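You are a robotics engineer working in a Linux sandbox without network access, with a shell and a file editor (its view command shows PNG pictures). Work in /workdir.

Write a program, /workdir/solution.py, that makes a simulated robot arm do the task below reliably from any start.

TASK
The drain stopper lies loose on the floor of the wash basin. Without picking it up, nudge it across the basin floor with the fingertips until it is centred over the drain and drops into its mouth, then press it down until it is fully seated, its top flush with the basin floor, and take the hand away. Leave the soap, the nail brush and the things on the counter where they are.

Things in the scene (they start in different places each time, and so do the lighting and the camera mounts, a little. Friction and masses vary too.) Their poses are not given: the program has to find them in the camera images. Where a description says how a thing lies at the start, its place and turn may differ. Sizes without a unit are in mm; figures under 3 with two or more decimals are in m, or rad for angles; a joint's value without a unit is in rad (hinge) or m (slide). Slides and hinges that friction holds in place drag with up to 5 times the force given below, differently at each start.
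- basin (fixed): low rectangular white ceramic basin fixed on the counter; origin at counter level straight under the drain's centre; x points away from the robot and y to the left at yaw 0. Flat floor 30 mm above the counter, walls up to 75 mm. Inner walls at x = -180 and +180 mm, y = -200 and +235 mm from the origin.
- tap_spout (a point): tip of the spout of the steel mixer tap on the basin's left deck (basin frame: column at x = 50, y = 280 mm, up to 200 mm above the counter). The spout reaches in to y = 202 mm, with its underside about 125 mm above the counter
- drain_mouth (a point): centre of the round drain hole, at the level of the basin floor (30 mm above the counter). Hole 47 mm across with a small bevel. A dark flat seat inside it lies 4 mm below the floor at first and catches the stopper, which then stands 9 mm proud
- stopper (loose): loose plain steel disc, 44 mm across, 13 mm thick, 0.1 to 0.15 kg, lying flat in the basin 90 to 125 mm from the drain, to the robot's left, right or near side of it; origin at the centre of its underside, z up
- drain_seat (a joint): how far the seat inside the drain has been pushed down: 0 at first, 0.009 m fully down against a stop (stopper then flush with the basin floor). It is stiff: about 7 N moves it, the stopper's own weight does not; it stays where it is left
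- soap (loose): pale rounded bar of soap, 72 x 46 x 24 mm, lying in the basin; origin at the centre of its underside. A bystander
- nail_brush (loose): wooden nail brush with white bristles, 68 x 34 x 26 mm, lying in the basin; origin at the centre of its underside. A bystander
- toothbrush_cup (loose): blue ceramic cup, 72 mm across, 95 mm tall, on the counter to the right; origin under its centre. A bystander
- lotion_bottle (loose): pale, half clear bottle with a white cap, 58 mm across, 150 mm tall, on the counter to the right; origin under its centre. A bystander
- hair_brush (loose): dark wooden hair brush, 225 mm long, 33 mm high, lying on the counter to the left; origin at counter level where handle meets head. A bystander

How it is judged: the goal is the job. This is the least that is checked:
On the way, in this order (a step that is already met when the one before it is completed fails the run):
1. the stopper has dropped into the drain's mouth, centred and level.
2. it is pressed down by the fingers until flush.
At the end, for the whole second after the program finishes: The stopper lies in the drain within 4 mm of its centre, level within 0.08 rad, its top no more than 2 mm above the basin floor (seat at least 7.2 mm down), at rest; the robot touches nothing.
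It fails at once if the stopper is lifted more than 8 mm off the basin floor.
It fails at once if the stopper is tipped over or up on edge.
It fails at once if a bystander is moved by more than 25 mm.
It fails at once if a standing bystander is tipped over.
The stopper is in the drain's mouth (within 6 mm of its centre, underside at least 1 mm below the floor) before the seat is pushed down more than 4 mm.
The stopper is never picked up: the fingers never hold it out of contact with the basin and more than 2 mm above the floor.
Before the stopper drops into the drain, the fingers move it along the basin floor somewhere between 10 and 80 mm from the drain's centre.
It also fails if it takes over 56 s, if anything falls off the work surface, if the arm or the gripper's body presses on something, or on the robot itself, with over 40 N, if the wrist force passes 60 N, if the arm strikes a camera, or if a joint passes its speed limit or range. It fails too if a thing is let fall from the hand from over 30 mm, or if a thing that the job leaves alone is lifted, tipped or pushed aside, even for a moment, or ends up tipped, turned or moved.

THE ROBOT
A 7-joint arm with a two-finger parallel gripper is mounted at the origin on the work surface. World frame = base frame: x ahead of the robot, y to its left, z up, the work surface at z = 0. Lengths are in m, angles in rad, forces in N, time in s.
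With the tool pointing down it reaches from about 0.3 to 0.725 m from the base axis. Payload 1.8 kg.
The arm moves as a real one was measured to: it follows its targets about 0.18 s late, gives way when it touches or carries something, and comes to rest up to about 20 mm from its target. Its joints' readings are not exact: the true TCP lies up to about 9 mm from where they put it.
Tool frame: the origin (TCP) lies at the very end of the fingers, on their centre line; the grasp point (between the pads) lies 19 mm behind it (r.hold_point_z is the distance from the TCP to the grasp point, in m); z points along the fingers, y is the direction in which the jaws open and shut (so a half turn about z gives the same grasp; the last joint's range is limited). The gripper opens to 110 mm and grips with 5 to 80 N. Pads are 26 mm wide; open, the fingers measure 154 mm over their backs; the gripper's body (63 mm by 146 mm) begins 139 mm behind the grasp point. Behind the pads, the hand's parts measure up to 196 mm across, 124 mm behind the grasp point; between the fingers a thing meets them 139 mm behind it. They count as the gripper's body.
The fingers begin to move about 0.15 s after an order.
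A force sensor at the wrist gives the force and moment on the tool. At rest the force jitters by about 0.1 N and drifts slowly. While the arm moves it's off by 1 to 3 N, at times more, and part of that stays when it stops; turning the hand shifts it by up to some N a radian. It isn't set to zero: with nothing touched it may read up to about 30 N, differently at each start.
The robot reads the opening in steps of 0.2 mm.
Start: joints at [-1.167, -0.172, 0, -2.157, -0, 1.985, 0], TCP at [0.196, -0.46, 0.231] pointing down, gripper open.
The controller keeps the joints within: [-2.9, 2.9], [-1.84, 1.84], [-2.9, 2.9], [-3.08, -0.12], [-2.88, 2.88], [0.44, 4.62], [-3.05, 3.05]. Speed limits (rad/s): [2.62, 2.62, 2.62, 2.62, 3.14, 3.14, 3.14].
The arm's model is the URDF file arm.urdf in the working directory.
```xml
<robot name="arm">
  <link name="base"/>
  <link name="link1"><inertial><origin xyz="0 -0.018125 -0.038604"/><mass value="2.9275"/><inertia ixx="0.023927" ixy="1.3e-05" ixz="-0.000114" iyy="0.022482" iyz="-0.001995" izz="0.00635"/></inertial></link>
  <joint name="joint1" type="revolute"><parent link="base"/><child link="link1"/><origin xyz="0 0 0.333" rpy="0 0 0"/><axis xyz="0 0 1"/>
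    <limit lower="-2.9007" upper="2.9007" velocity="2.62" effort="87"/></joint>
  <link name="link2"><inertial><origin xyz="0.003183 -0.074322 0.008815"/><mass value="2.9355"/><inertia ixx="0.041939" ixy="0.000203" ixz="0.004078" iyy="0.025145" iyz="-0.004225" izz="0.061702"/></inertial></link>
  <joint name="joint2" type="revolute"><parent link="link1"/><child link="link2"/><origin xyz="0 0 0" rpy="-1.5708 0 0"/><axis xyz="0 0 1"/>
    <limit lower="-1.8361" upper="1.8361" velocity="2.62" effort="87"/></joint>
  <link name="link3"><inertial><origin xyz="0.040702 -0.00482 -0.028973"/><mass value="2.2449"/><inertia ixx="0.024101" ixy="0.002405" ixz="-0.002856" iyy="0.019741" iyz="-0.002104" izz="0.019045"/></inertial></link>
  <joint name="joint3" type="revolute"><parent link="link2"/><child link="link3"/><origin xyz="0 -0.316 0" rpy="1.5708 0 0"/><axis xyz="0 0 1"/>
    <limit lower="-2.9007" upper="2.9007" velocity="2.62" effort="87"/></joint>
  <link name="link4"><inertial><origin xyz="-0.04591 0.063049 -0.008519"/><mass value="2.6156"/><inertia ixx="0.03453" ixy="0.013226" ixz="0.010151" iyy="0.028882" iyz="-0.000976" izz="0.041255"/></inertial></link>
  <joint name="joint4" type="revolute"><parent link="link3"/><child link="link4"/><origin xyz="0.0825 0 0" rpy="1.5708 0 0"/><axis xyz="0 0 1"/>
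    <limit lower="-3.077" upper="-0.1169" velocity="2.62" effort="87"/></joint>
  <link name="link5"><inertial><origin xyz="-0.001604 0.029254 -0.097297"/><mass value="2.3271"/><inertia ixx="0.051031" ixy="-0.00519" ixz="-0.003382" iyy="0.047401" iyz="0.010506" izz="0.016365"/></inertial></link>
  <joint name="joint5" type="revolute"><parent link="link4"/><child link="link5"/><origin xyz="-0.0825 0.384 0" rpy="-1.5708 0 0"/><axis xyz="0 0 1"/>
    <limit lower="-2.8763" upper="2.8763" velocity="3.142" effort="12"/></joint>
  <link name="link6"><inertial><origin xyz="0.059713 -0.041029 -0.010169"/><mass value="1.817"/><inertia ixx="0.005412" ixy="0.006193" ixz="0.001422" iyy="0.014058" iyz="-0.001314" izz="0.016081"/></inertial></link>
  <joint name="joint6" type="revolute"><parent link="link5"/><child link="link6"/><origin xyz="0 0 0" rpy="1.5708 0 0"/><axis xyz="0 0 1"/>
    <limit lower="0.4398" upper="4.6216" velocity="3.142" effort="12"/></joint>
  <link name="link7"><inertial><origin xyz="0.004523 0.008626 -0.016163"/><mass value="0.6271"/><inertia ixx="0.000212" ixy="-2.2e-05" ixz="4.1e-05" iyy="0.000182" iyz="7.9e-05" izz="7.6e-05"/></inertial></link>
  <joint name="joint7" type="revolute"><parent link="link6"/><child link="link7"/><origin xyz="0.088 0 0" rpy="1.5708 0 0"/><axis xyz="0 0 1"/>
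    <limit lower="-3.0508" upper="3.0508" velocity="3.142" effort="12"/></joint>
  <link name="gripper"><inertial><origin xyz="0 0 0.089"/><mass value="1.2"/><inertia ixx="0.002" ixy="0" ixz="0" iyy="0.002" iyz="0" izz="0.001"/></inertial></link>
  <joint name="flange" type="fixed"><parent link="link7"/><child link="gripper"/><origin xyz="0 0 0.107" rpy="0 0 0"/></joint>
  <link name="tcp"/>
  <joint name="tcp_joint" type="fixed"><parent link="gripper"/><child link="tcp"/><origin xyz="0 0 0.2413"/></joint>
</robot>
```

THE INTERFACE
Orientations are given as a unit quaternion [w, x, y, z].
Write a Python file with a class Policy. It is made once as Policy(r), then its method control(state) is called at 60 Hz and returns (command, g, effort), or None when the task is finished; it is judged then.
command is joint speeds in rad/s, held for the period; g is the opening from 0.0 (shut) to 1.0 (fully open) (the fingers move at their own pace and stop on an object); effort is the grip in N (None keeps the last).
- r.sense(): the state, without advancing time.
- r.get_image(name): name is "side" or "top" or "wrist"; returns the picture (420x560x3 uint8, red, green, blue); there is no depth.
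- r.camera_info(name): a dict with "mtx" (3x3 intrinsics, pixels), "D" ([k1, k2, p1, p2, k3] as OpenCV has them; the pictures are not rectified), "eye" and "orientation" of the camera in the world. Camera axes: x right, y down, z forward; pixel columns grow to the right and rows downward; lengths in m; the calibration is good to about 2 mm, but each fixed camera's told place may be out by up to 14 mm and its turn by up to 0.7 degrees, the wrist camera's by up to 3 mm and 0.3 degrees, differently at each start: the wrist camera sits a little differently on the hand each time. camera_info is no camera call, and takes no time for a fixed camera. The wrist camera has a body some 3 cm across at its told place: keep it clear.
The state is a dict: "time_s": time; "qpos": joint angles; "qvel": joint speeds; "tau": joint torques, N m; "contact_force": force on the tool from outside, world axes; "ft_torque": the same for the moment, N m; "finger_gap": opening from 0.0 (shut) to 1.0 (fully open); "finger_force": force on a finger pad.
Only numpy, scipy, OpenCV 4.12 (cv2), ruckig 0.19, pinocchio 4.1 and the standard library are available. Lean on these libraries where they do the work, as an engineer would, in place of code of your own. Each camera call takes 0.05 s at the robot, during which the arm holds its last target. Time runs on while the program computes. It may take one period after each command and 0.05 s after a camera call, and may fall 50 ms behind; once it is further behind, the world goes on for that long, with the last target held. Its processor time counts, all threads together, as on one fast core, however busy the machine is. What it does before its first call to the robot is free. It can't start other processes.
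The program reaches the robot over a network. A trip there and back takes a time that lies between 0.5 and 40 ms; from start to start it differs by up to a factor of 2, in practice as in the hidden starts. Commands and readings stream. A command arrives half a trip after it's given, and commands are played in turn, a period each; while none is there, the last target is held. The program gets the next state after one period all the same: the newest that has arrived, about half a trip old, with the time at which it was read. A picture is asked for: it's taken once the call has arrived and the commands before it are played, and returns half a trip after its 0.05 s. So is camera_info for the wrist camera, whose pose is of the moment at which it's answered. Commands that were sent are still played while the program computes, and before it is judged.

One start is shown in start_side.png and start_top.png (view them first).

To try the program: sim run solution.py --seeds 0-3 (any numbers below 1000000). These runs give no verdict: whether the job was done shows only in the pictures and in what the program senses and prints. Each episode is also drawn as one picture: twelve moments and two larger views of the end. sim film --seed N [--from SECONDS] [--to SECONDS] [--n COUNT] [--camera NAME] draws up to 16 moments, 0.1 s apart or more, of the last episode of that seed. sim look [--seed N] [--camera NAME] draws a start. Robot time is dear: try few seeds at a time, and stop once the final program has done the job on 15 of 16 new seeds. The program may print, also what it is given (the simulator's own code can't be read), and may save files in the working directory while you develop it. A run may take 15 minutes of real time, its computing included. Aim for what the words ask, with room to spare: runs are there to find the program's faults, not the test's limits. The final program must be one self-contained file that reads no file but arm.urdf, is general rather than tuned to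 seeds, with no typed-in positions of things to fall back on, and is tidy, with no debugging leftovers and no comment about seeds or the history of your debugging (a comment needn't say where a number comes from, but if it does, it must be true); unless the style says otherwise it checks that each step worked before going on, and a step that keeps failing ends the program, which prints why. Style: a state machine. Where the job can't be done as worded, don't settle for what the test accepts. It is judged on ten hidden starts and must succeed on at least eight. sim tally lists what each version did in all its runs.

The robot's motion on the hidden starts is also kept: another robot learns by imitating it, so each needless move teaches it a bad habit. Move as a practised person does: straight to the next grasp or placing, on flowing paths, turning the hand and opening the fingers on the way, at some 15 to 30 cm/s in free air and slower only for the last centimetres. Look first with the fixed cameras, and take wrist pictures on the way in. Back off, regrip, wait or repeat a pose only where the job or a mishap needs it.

View /workdir/start_side.png

View /workdir/start_top.png

```bash
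cd /workdir; ls -la; sim --help; sim run --help; sim look --help; sim film --help; cat arm.urdf | head -50; nproc; python3 -c "import pinocchio, ruckig, cv2; print('ok')"
```

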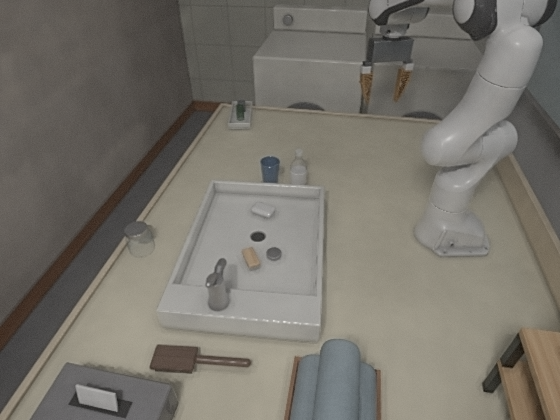

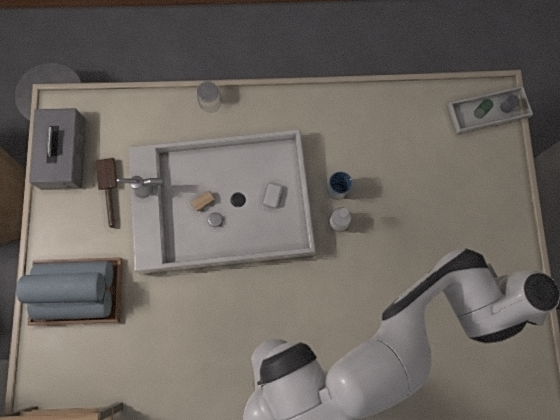

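```text
total 620
drwxr-xr-x  3 agent agent   4096 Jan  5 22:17 .
drwxr-xr-x 23 root  root    4096 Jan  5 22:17 ..
-rw-r--r--  1 agent agent   3548 Jan  1  1970 arm.urdf
drwxr-xr-x  2 agent agent   4096 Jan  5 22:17 pics
-rw-r--r--  1 agent agent 296391 Jan  1  1970 start_side.png
-rw-r--r--  1 agent agent 317794 Jan  1  1970 start_top.png
usage: sim [-h] {run,look,film,tally} ...

positional arguments:
  {run,look,film,tally}

options:
  -h, --help            show this help message and exit
usage: sim run [-h] [--seeds SEEDS] [--film] program

positional arguments:
  program

options:
  -h, --help     show this help message and exit
  --seeds SEEDS
  --film
usage: sim look [-h] [--seed SEED] [--camera CAMERA]

options:
  -h, --help       show this help message and exit
  --seed SEED
  --camera CAMERA
usage: sim film [-h] [--seed SEED] [--from START] [--to STOP] [--n N]
                [--camera CAMERA]

options:
  -h, --help       show this help message and exit
  --seed SEED
  --from START
  --to STOP
  --n N
  --camera CAMERA
<robot name="arm">
  <link name="base"/>
  <link name="link1"><inertial><origin xyz="0 -0.018125 -0.038604"/><mass value="2.9275"/><inertia ixx="0.023927" ixy="1.3e-05" ixz="-0.000114" iyy="0.022482" iyz="-0.001995" izz="0.00635"/></inertial></link>
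  <joint name="joint1" type="revolute"><parent link="base"/><child link="link1"/><origin xyz="0 0 0.333" rpy="0 0 0"/><axis xyz="0 0 1"/>
    <limit lower="-2.9007" upper="2.9007" velocity="2.62" effort="87"/></joint>
  <link name="link2"><inertial><origin xyz="0.003183 -0.074322 0.008815"/><mass value="2.9355"/><inertia ixx="0.041939" ixy="0.000203" ixz="0.004078" iyy="0.025145" iyz="-0.004225" izz="0.061702"/></inertial></link>
  <joint name="joint2" type="revolute"><parent link="link1"/><child link="link2"/><origin xyz="0 0 0" rpy="-1.5708 0 0"/><axis xyz="0 0 1"/>
    <limit lower="-1.8361" upper="1.8361" velocity="2.62" effort="87"/></joint>
  <link name="link3"><inertial><origin xyz="0.040702 -0.00482 -0.028973"/><mass value="2.2449"/><inertia ixx="0.024101" ixy="0.002405" ixz="-0.002856" iyy="0.019741" iyz="-0.002104" izz="0.019045"/></inertial></link>
  <joint name="joint3" type="revolute"><parent link="link2"/><child link="link3"/><origin xyz="0 -0.316 0" rpy="1.5708 0 0"/><axis xyz="0 0 1"/>
    <limit lower="-2.9007" upper="2.9007" velocity="2.62" effort="87"/></joint>
  <link name="link4"><inertial><origin xyz="-0.04591 0.063049 -0.008519"/><mass value="2.6156"/><inertia ixx="0.03453" ixy="0.013226" ixz="0.010151" iyy="0.028882" iyz="-0.000976" izz="0.041255"/></inertial></link>
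  <joint name="joint4" type="revolute"><parent link="link3"/><child link="link4"/><origin xyz="0.0825 0 0" rpy="1.5708 0 0"/><axis xyz="0 0 1"/>
    <limit lower="-3.077" upper="-0.1169" velocity="2.62" effort="87"/></joint>
  <link name="link5"><inertial><origin xyz="-0.001604 0.029254 -0.097297"/><mass value="2.3271"/><inertia ixx="0.051031" ixy="-0.00519" ixz="-0.003382" iyy="0.047401" iyz="0.010506" izz="0.016365"/></inertial></link>
  <joint name="joint5" type="revolute"><parent link="link4"/><child link="link5"/><origin xyz="-0.0825 0.384 0" rpy="-1.5708 0 0"/><axis xyz="0 0 1"/>
    <limit lower="-2.8763" upper="2.8763" velocity="3.142" effort="12"/></joint>
  <link name="link6"><inertial><origin xyz="0.059713 -0.041029 -0.010169"/><mass value="1.817"/><inertia ixx="0.005412" ixy="0.006193" ixz="0.001422" iyy="0.014058" iyz="-0.001314" izz="0.016081"/></inertial></link>
  <joint name="joint6" type="revolute"><parent link="link5"/><child link="link6"/><origin xyz="0 0 0" rpy="1.5708 0 0"/><axis xyz="0 0 1"/>
    <limit lower="0.4398" upper="4.6216" velocity="3.142" effort="12"/></joint>
  <link name="link7"><inertial><origin xyz="0.004523 0.008626 -0.016163"/><mass value="0.6271"/><inertia ixx="0.000212" ixy="-2.2e-05" ixz="4.1e-05" iyy="0.000182" iyz="7.9e-05" izz="7.6e-05"/></inertial></link>
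  <joint name="joint7" type="revolute"><parent link="link6"/><child link="link7"/><origin xyz="0.088 0 0" rpy="1.5708 0 0"/><axis xyz="0 0 1"/>
    <limit lower="-3.0508" upper="3.0508" velocity="3.142" effort="12"/></joint>
  <link name="gripper"><inertial><origin xyz="0 0 0.089"/><mass value="1.2"/><inertia ixx="0.002" ixy="0" ixz="0" iyy="0.002" iyz="0" izz="0.001"/></inertial></link>
  <joint name="flange" type="fixed"><parent link="link7"/><child link="gripper"/><origin xyz="0 0 0.107" rpy="0 0 0"/></joint>
  <link name="tcp"/>
  <joint name="tcp_joint" type="fixed"><parent link="gripper"/><child link="tcp"/><origin xyz="0 0 0.2413"/></joint>
</robot>4
ok
```

```bash
cd /workdir; sim look --seed 1; sim look --seed 1 --camera wrist; sim look --seed 2 --camera top; ls -la pics; sim tally
```

```text
picture: /workdir/pics/look_1.png
picture: /workdir/pics/look_2.png
picture: /workdir/pics/look_3.png
total 892
drwxr-xr-x 2 agent agent   4096 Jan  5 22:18 .
drwxr-xr-x 3 agent agent   4096 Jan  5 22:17 ..
-rw-r--r-- 1 agent agent 304047 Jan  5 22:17 look_1.png
-rw-r--r-- 1 agent agent 277458 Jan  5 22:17 look_2.png
-rw-r--r-- 1 agent agent 316429 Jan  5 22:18 look_3.png
no runs yet
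```

View /workdir/pics/look_2.png

```bash
cd /workdir; for s in 0 1 3 4 5 6 7 8 9 10 11; do sim look --seed $s --camera top; done; python3 -c "
import cv2,numpy as np
ims=[cv2.resize(cv2.imread(f'pics/look_{i}.png')[90:310,110:400],None,fx=1.6,fy=1.6,interpolation=cv2.INTER_CUBIC) for i in range(3,15)]
cv2.imwrite('m.png',np.vstack([np.hstack(ims[i:i+4]) for i in (0,4,8)]))"
```

View /workdir/m.png

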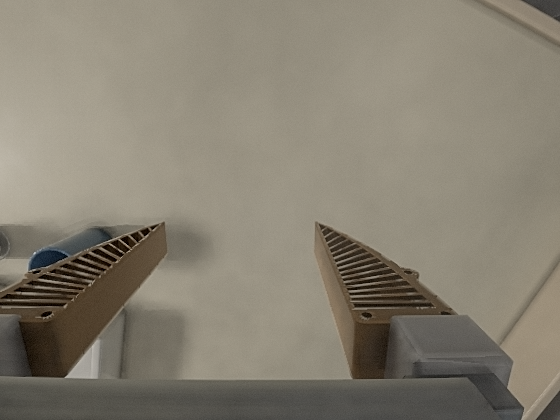

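```text
picture: /workdir/pics/look_4.png
picture: /workdir/pics/look_5.png
picture: /workdir/pics/look_6.png
picture: /workdir/pics/look_7.png
picture: /workdir/pics/look_8.png
picture: /workdir/pics/look_9.png
picture: /workdir/pics/look_10.png
picture: /workdir/pics/look_11.png
picture: /workdir/pics/look_12.png
picture: /workdir/pics/look_13.png
picture: /workdir/pics/look_14.png
```

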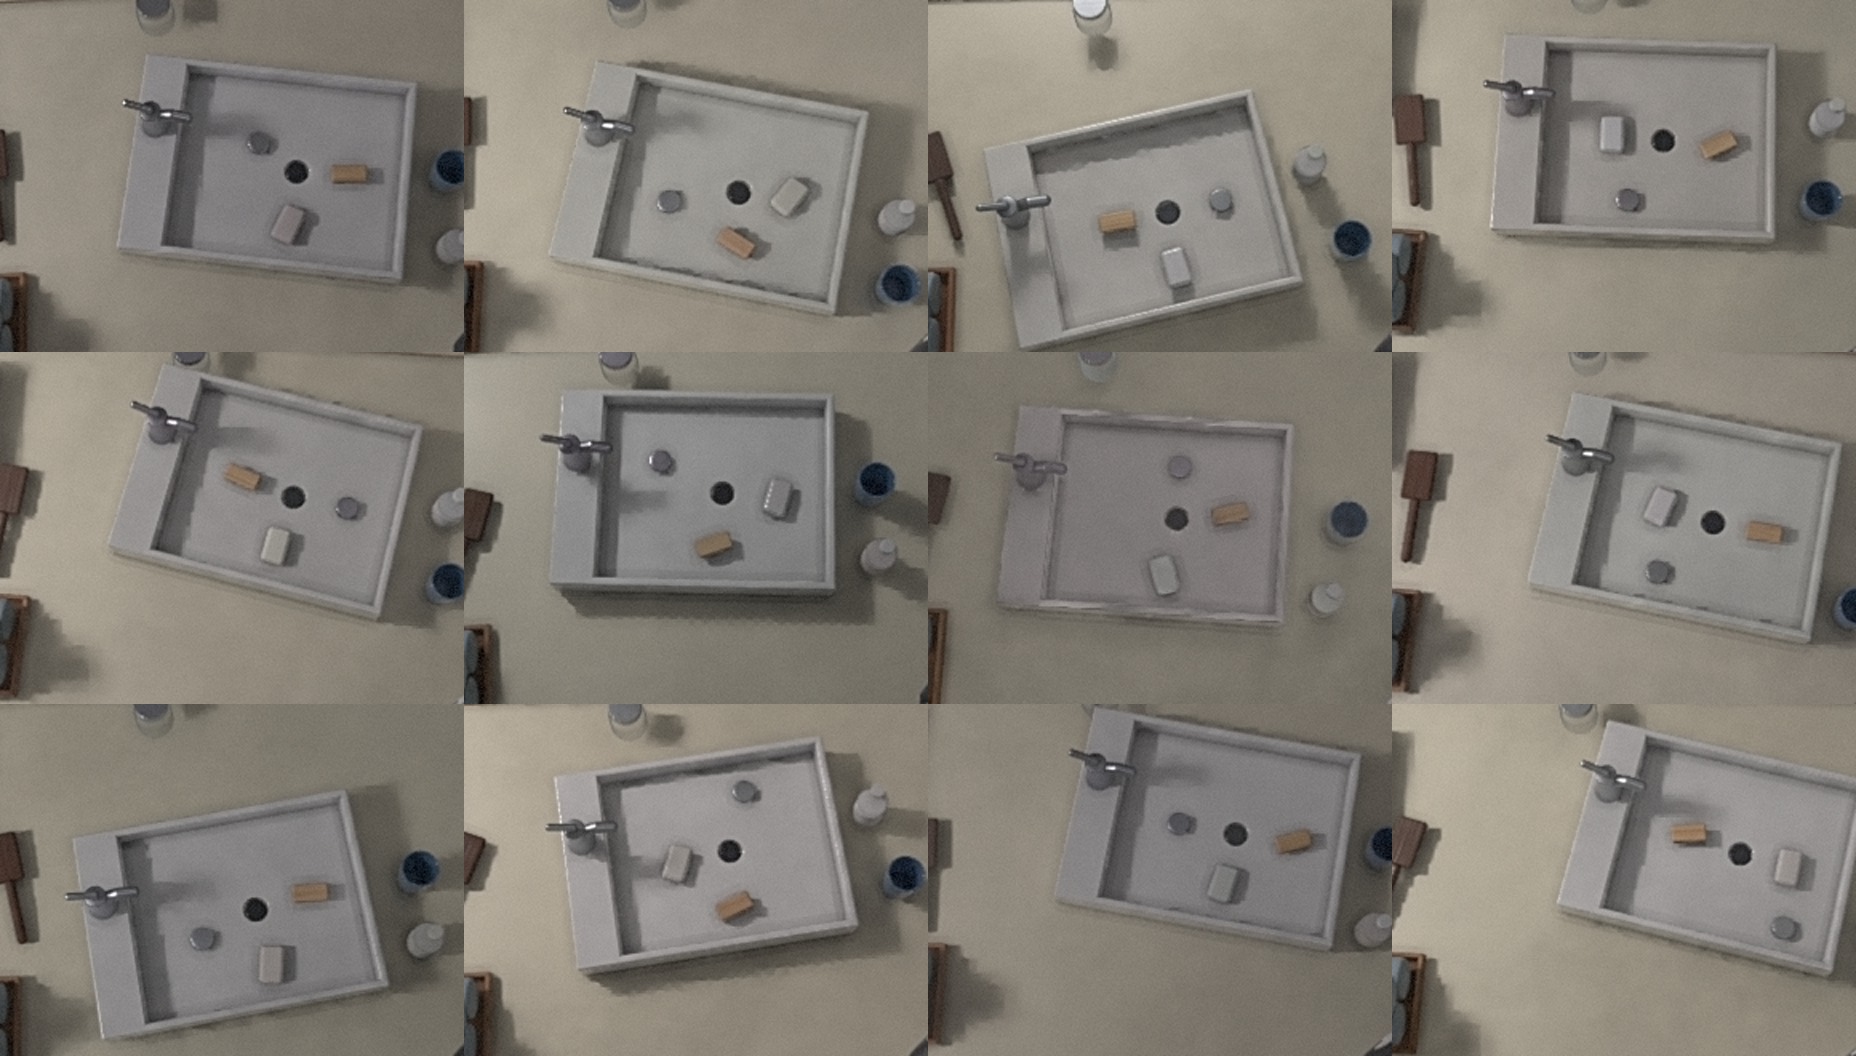

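```bash
cd /workdir; mkdir -p d; cat > probe.py <<'E'
import numpy as np, pickle, time
class Policy:
    def __init__(s,r): s.r=r
    def control(s,st):
        r=s.r
        d={n:(r.get_image(n),r.camera_info(n)) for n in('top','side','wrist')}
        for n in d: print(n,d[n][1])
        print(st, r.sense()['time_s'], [a for a in dir(r) if a[0]!='_'])
        d['st']=st
        pickle.dump(d,open('d/probe_%d.pkl'%int(d['top'][0].sum()),'wb'))
E
time sim run probe.py --seeds 0-1; ls d
```

```text
seed 0: ran (1.45 s)
  peaks (forces smoothed over 0.04 s; joint_speed as a share of its limit): {'wrist_N': 0.05, 'joint_speed': 0.0}
  printed:
    top {'mtx': array([[538.52210194,   0.        , 274.73520877],
           [  0.        , 538.52210194, 207.415911  ],
           [  0.        ,   0.        ,   1.        ]]), 'D': array([0.05814193, 0.        , 0.        , 0.        , 0.        ]), 'eye': array([0.14497408, 0.0271572 , 1.64294804]), 'orientation': array([ 0.07905232, -0.69363254,  0.71160625, -0.07900116])}
    side {'mtx': array([[378.92012247,   0.        , 279.70214654],
           [  0.        , 378.92012247, 200.40737387],
           [  0.        ,   0.        ,   1.        ]]), 'D': array([-0.04349186,  0.        ,  0.        ,  0.        ,  0.        ]), 'eye': array([0.33688857, 0.91489744, 0.80038812]), 'orientation': array([ 0.0320602 , -0.08954337,  0.8944192 , -0.43699934])}
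    wrist {'mtx': array([[314.30258476,   0.        , 275.27673531],
           [  0.        , 314.30258476, 202.85649595],
           [  0.        ,   0.        ,   1.        ]]), 'D': array([-0.03004221,  0.        ,  0.        ,  0.        ,  0.        ]), 'eye': array([ 0.20540091, -0.54212171,  0.45155064]), 'orientation': array([-0.02485458, -0.19880067,  0.97236942,  0.11982598])}
    {'time_s': 0.0, 'qpos': array([-1.16701209e+00, -1.70502456e-01,  2.28491698e-05, -2.15777885e+00,
            6.02050641e-08,  1.98512862e+00,  2.26258502e-05]), 'qvel': array([-0.00255142, -0.0010635 , -0.00238172,  0.00047297,  0.00131554,
            0.00453899, -0.00027128]), 'tau': array([-4.35341811e-03, -2.72497798e+01, -1.67858009e-01,  2.53452638e+01,
            7.44098093e-01,  2.68130836e+00,  7.34760998e-02]), 'contact_force': array([  6.85397995,  13.21121906, -22.13120693]), 'ft_torque': array([ 0.40634159, -0.02028844,  0.11147974]), 'finger_force': 0.0, 'finger_gap': 1.0004524886877828} 0.15 ['PlanningError', 'camera_info', 'get_image', 'hold_point_z', 'sense']
seed 1: ran (1.45 s)
  peaks (forces smoothed over 0.04 s; joint_speed as a share of its limit): {'wrist_N': 0.05, 'joint_speed': 0.0}
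  printed:
    top {'mtx': array([[538.52210194,   0.        , 274.73520877],
           [  0.        , 538.52210194, 207.415911  ],
           [  0.        ,   0.        ,   1.        ]]), 'D': array([0.05814193, 0.        , 0.        , 0.        , 0.        ]), 'eye': array([0.11757384, 0.04074963, 1.65765548]), 'orientation': array([ 0.08506429, -0.68999666,  0.71464419, -0.07715153])}
    side {'mtx': array([[378.92012247,   0.        , 279.70214654],
           [  0.        , 378.92012247, 200.40737387],
           [  0.        ,   0.        ,   1.        ]]), 'D': array([-0.04349186,  0.        ,  0.        ,  0.        ,  0.        ]), 'eye': array([0.33667845, 0.92839475, 0.81576787]), 'orientation': array([ 0.04040544, -0.06698069,  0.89706614, -0.43491762])}
    wrist {'mtx': array([[314.30258476,   0.        , 275.27673531],
           [  0.        , 314.30258476, 202.85649595],
           [  0.        ,   0.        ,   1.        ]]), 'D': array([-0.03004221,  0.        ,  0.        ,  0.        ,  0.        ]), 'eye': array([ 0.20539976, -0.54212207,  0.45155122]), 'orientation': array([-0.02485458, -0.19880067,  0.97236942,  0.11982598])}
    {'time_s': 0.0, 'qpos': array([-1.16699763e+00, -1.70489205e-01,  2.68366599e-06, -2.15779324e+00,
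            4.14492651e-06,  1.98516686e+00, -5.95503997e-06]), 'qvel': array([-2.17112489e-03, -9.76845867e-05,  2.57996027e-03,  2.72277296e-03,
            1.64198378e-03,  2.56496662e-03,  4.73790053e-04]), 'tau': array([-3.71830265e-03, -2.72450539e+01, -1.65586115e-01,  2.53508894e+01,
            7.48307831e-01,  2.68312342e+00,  7.34021055e-02]), 'contact_force': array([  1.9778317 , -12.56764015,  -5.7061025 ]), 'ft_torque': array([ 0.03013073, -0.00895939,  0.01070358]), 'finger_force': 0.0, 'finger_gap': 1.0004524886877828} 0.15 ['PlanningError', 'camera_info', 'get_image', 'hold_point_z', 'sense']
2 run
probe_79174875.pkl
probe_80331288.pkl

real	0m2.332s
user	0m0.032s
sys	0m0.007s
```

```bash
cd /workdir; cat > a.py <<'E'
import pickle,glob,numpy as np,pinocchio as pin,cv2
from scipy.spatial.transform import Rotation as Ro
np.set_printoptions(precision=4,suppress=True)
m=pin.buildModelFromUrdf('arm.urdf');da=m.createData();f=m.getFrameId('tcp')
out=[]
for p in sorted(glob.glob('d/probe*')):
    d=pickle.load(open(p,'rb'));pin.framesForwardKinematics(m,da,d['st']['qpos']);T=da.oMf[f]
    im,c=d['wrist'];C=pin.SE3(Ro.from_quat(np.roll(c['orientation'],-1)).as_matrix(),c['eye'])
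    M=T.inverse()*C;print(T,M)
    big=cv2.resize(im,None,fx=4,fy=4,interpolation=cv2.INTER_CUBIC)
    for x in(-.013,0,.013):
      for y in(-.055,.055):
        P=M.inverse().act(np.array([x,y,0]));uv=cv2.projectPoints(P[None],np.zeros(3),np.zeros(3),c['mtx'],c['D'])[0].ravel();print(x,y,uv)
        cv2.circle(big,tuple(((uv+.5)*4).astype(int).tolist()),2,(255,0,0),-1)
    out.append(big[760:1360,300:1800,::-1])
cv2.imwrite('m.png',np.vstack(out))
E
python3 a.py
```

View /workdir/m.png

```text
  R =
    0.392921    -0.919572 -0.000830007
    -0.91957    -0.392922   0.00196945
 -0.00213718 -1.05879e-05    -0.999998
  p =  0.196264 -0.459319  0.230021
   R =
 -0.00038202    -0.970565    -0.240839
           1 -0.000539958  0.000589787
 -0.00070247    -0.240839     0.970565
  p = 0.0792595 0.0241324   -0.2217

-0.013 -0.055 [170.7527 250.5896]
-0.013 0.055 [315.933  250.6345]
0 -0.055 [169.3165 234.3742]
0 0.055 [316.4853 234.3784]
0.013 -0.055 [167.8588 217.7066]
0.013 0.055 [317.046  217.6665]
  R =
    0.392901     -0.91958 -0.000840768
   -0.919578    -0.392902   0.00197638
 -0.00214778 -3.36935e-06    -0.999998
  p =  0.196263 -0.459313  0.230031
   R =
-0.000360497    -0.970568    -0.240829
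           1 -0.000517334  0.000588011
-0.000695294    -0.240828     0.970567
  p = 0.0792636 0.0241323  -0.22169

-0.013 -0.055 [170.7485 250.6008]
-0.013 0.055 [315.9342 250.649 ]
0 -0.055 [169.3126 234.3849]
0 0.055 [316.4869 234.3924]
0.013 -0.055 [167.8552 217.7168]
0.013 0.055 [317.048  217.6801]
```

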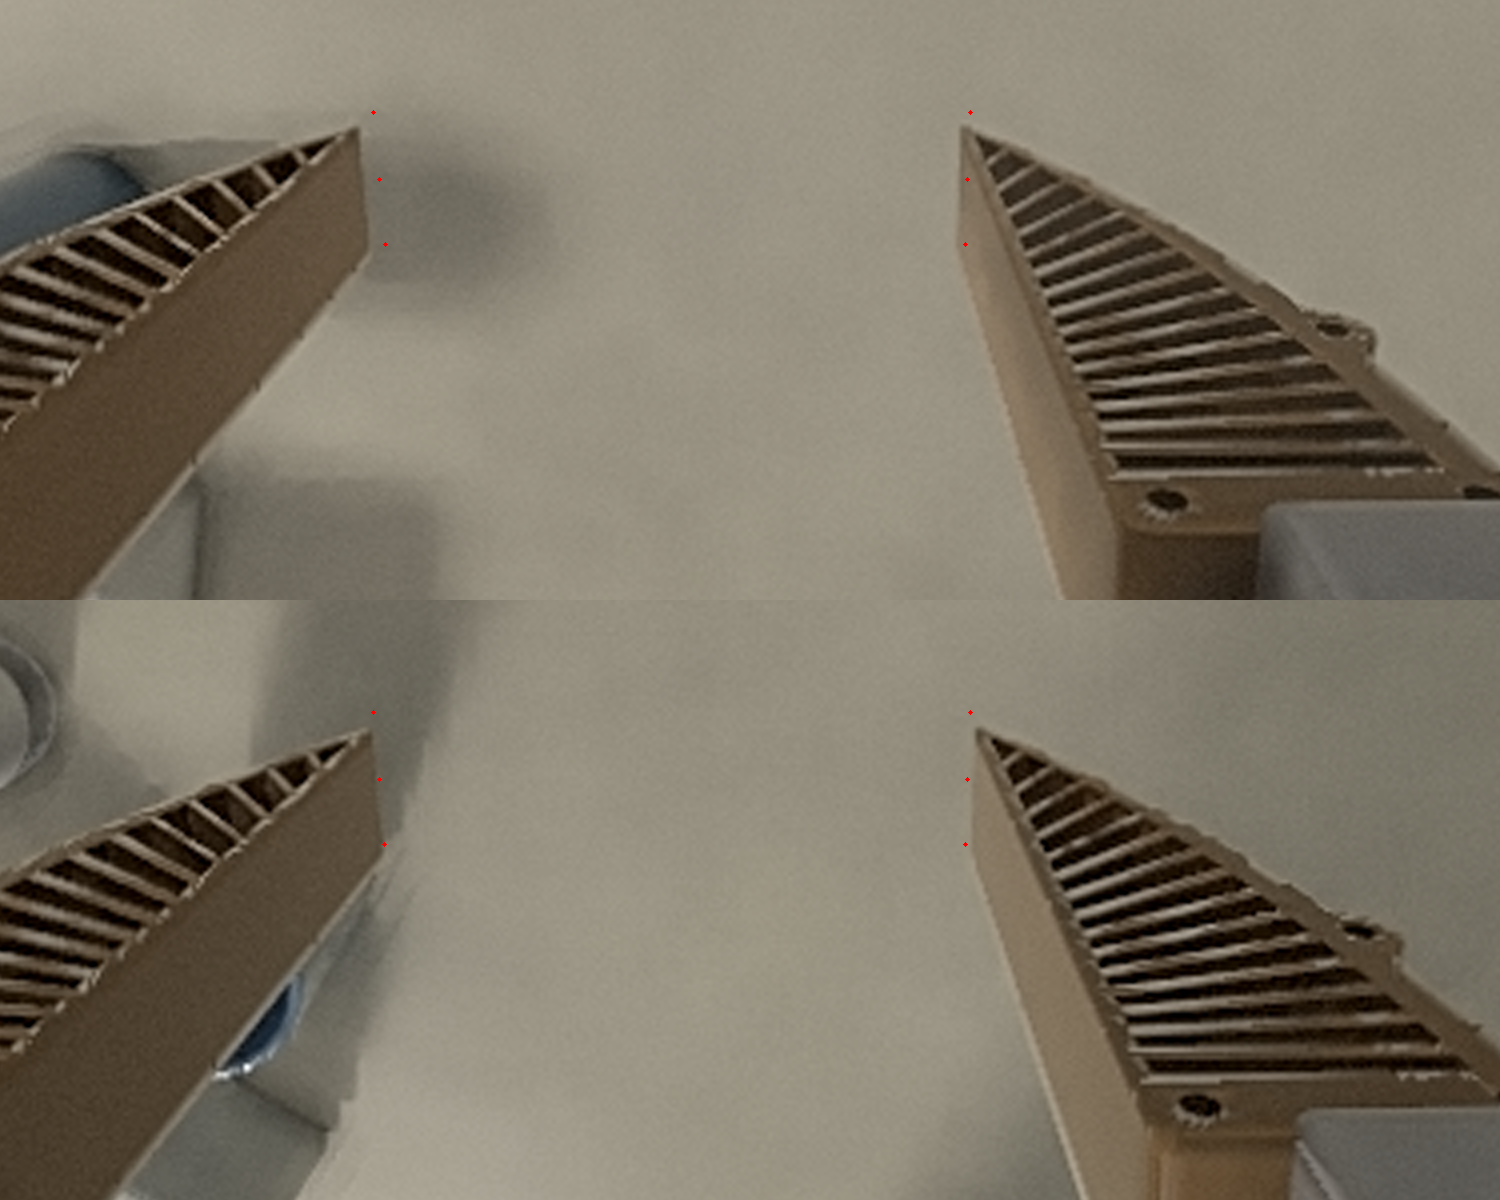

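```bash
cd /workdir; for s in $(seq 12 47); do sim look --seed $s --camera top >/dev/null; done
cat > vis.py <<'E'
import cv2, numpy as np
from scipy.spatial.transform import Rotation
class View:
    def __init__(s,image,info):
        s.image=image;s.mtx=info['mtx'];s.D=info['D'];s.eye=np.array(info['eye'])
        s.rot=Rotation.from_quat(np.roll(info['orientation'],-1)).as_matrix()
    def plan(s,centre,z,half,step):
        n=2*int(round(half/step))+1
        origin=np.asarray(centre[:2])-step*(n//2)
        H=s.rot.T@np.column_stack([[step,0,0],[0,step,0],np.r_[origin,z]-s.eye])
        mx,my=cv2.initUndistortRectifyMap(s.mtx,s.D,np.linalg.inv(H),np.eye(3),(n,n),cv2.CV_32FC1)
        return cv2.remap(s.image.astype(np.float32),mx,my,cv2.INTER_LINEAR,borderMode=cv2.BORDER_REPLICATE),origin
def ring(im,r,n=24):
    h,w=im.shape
    return np.array([cv2.warpAffine(im,np.float32([[1,0,-r*np.cos(a)],[0,1,-r*np.sin(a)]]),(w,h),borderMode=cv2.BORDER_REPLICATE) for a in np.arange(n)*2*np.pi/n])
def survey(v):
    st=.003
    im,o=v.plan((.52,0),.03,.42,st);L=np.log(im.max(2)+5)
    ins=np.concatenate([ring(L,.015/st,8),L[None]]).max(0)
    sc=ring(L,.031/st,16).min(0)-ins
    _,b,_,p=cv2.minMaxLoc(sc);drain=o+st*np.array(p)
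    s2=sc.copy();cv2.circle(s2,p,10,-1,-1);r1=(b,s2.max())
    st=.002
    im,o=v.plan(drain,.043,.18,st);L=cv2.GaussianBlur(np.log(im.mean(2)+5),(0,0),.7)
    yy,xx=np.indices(L.shape);d=np.hypot(o[0]+st*xx-drain[0],o[1]+st*yy-drain[1])
    band=(d>.075)&(d<.14)
    warm=np.log((im[...,0]+5)/(im[...,2]+5));warm=cv2.blur(warm-np.median(warm[band]),(11,11))
    g=np.hypot(cv2.Sobel(L,-1,1,0),cv2.Sobel(L,-1,0,1))/8
    rim=np.maximum.reduce([ring(g,r/st) for r in(.020,.022,.024)])
    floor=cv2.medianBlur(im.mean(2).astype(np.uint8),51)
    dev=np.abs(L-np.log(floor+5.).astype(np.float32))
    sc=np.sort(rim,0)[:8].mean(0)-np.sort(ring(g,.035/st),0)[:20].mean(0)
    sc[~band|(warm>.2)]=-1
    _,b,_,p=cv2.minMaxLoc(sc);s2=sc.copy();cv2.circle(s2,p,14,-1,-1)
    return drain,o+st*np.array(p),r1,(b,s2.max()),im,p
if __name__=='__main__':
    import pickle,glob,time
    info=pickle.load(open(glob.glob('d/probe*')[0],'rb'))['top'][1];out=[]
    for i in range(3,51):
        t=time.time();d,s,a,b,im,p=survey(View(cv2.imread(f'pics/look_{i}.png')[...,::-1],info))
        print(i,d.round(3),'%.3f %4.0f'%(np.linalg.norm(s-d),np.degrees(np.arctan2(*(s-d)[::-1]))),np.round(a,2),np.round(b,3),round(time.time()-t,3))
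        im=np.ascontiguousarray(im[...,::-1]).astype(np.uint8);cv2.circle(im,p,15,(0,0,255),1);out.append(im)
    cv2.imwrite('m.png',cv2.resize(np.vstack([np.hstack(out[i:i+8]) for i in range(0,48,8)]),None,fx=1.25,fy=1.25))
E
python3 vis.py
```

View /workdir/m.png

```text
3 [ 0.529 -0.012] 0.092   49 [1.17 0.14] [0.044 0.035] 0.063
4 [0.493 0.033] 0.131   98 [1.08 0.22] [0.064 0.031] 0.05
5 [0.451 0.102] 0.087  122 [0.81 0.15] [0.035 0.033] 0.052
6 [0.598 0.036] 0.140  149 [1.08 0.19] [0.052 0.012] 0.052
7 [ 0.583 -0.009] 0.106 -105 [1.02 0.11] [0.054 0.046] 0.053
8 [0.598 0.06 ] 0.133   62 [1.2  0.18] [0.07  0.032] 0.056
9 [0.544 0.081] 0.102   -6 [0.8 0. ] [0.027 0.01 ] 0.053
10 [ 0.529 -0.06 ] 0.139  131 [1.1 0.2] [0.032 0.024] 0.051
11 [0.466 0.069] 0.116  119 [1.27 0.08] [0.05 0.02] 0.051
12 [0.583 0.045] 0.120  -15 [1.22 0.18] [0.062 0.031] 0.051
13 [ 0.613 -0.039] 0.112   79 [0.86 0.18] [0.054 0.022] 0.051
14 [ 0.568 -0.114] 0.132 -115 [1.03 0.07] [0.03  0.021] 0.052
15 [0.46  0.123] 0.098  -33 [0.95 0.08] [0.048 0.048] 0.057
16 [0.58  0.045] 0.132 -171 [0.79 0.12] [0.023 0.022] 0.056
17 [ 0.667 -0.093] 0.138  -89 [ 1.17 -0.  ] [0.021 0.014] 0.052
18 [0.532 0.015] 0.107   96 [0.78 0.04] [0.057 0.021] 0.056
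19 [0.451 0.033] 0.118  -72 [1.12 0.22] [0.06  0.032] 0.054
20 [ 0.604 -0.138] 0.089  166 [0.89 0.23] [0.056 0.008] 0.058
21 [0.565 0.12 ] 0.130  177 [0.95 0.12] [0.061 0.026] 0.058
22 [ 0.457 -0.003] 0.121  -51 [0.93 0.25] [0.052 0.019] 0.051
23 [0.505 0.045] 0.077   41 [1.11 0.08] [0.053 0.021] 0.051
24 [ 0.553 -0.018] 0.082 -162 [0.81 0.2 ] [0.045 0.02 ] 0.058
25 [0.61  0.021] 0.138   90 [0.91 0.07] [0.009 0.008] 0.054
26 [ 0.565 -0.057] 0.091 -166 [0.96 0.22] [0.058 0.014] 0.054
27 [0.511 0.066] 0.098  -43 [0.82 0.21] [0.056 0.023] 0.05
28 [ 0.601 -0.015] 0.136  123 [0.85 0.1 ] [0.035 0.015] 0.051
29 [ 0.601 -0.003] 0.124 -151 [0.86 0.15] [0.04  0.012] 0.052
30 [ 0.529 -0.135] 0.129  -36 [0.95 0.1 ] [0.048 0.01 ] 0.053
31 [ 0.532 -0.024] 0.075  155 [1.05 0.06] [0.034 0.017] 0.051
32 [0.544 0.021] 0.118  143 [0.99 0.08] [0.048 0.013] 0.052
33 [ 0.529 -0.051] 0.124  -33 [0.94 0.13] [0.047 0.037] 0.049
34 [ 0.61  -0.108] 0.138 -120 [1.09 0.09] [0.028 0.02 ] 0.052
35 [0.46  0.132] 0.139  -95 [0.97 0.02] [0.017 0.013] 0.055
36 [0.592 0.048] 0.077   73 [0.93 0.25] [0.022 0.005] 0.052
37 [0.55  0.069] 0.135  109 [0.69 0.13] [0.037 0.006] 0.057
38 [ 0.61  -0.045] 0.127 -112 [0.77 0.11] [0.041 0.037] 0.052
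39 [0.535 0.069] 0.125  161 [0.82 0.16] [0.048 0.009] 0.053
40 [ 0.544 -0.093] 0.129 -154 [1.1  0.24] [0.01  0.007] 0.056
41 [ 0.487 -0.099] 0.117 -166 [0.95 0.03] [0.034 0.031] 0.051
42 [0.508 0.099] 0.134   65 [1.08 0.07] [0.043 0.018] 0.052
43 [ 0.523 -0.015] 0.113 -172 [0.72 0.08] [0.008 0.007] 0.054
44 [0.583 0.111] 0.122  142 [0.52 0.13] [0.058 0.015] 0.054
45 [ 0.562 -0.015] 0.080  -13 [0.75 0.09] [0.051 0.044] 0.059
46 [ 0.463 -0.081] 0.134 -105 [1.1  0.24] [0.047 0.02 ] 0.051
47 [ 0.604 -0.042] 0.076   92 [1.08 0.03] [0.019 0.018] 0.05
48 [0.628 0.042] 0.084  -38 [0.81 0.1 ] [0.045 0.008] 0.051
49 [0.652 0.051] 0.125 -146 [1.03 0.09] [0.05  0.035] 0.053
50 [ 0.526 -0.066] 0.106 -179 [1.03 0.09] [0.009 0.009] 0.054
```

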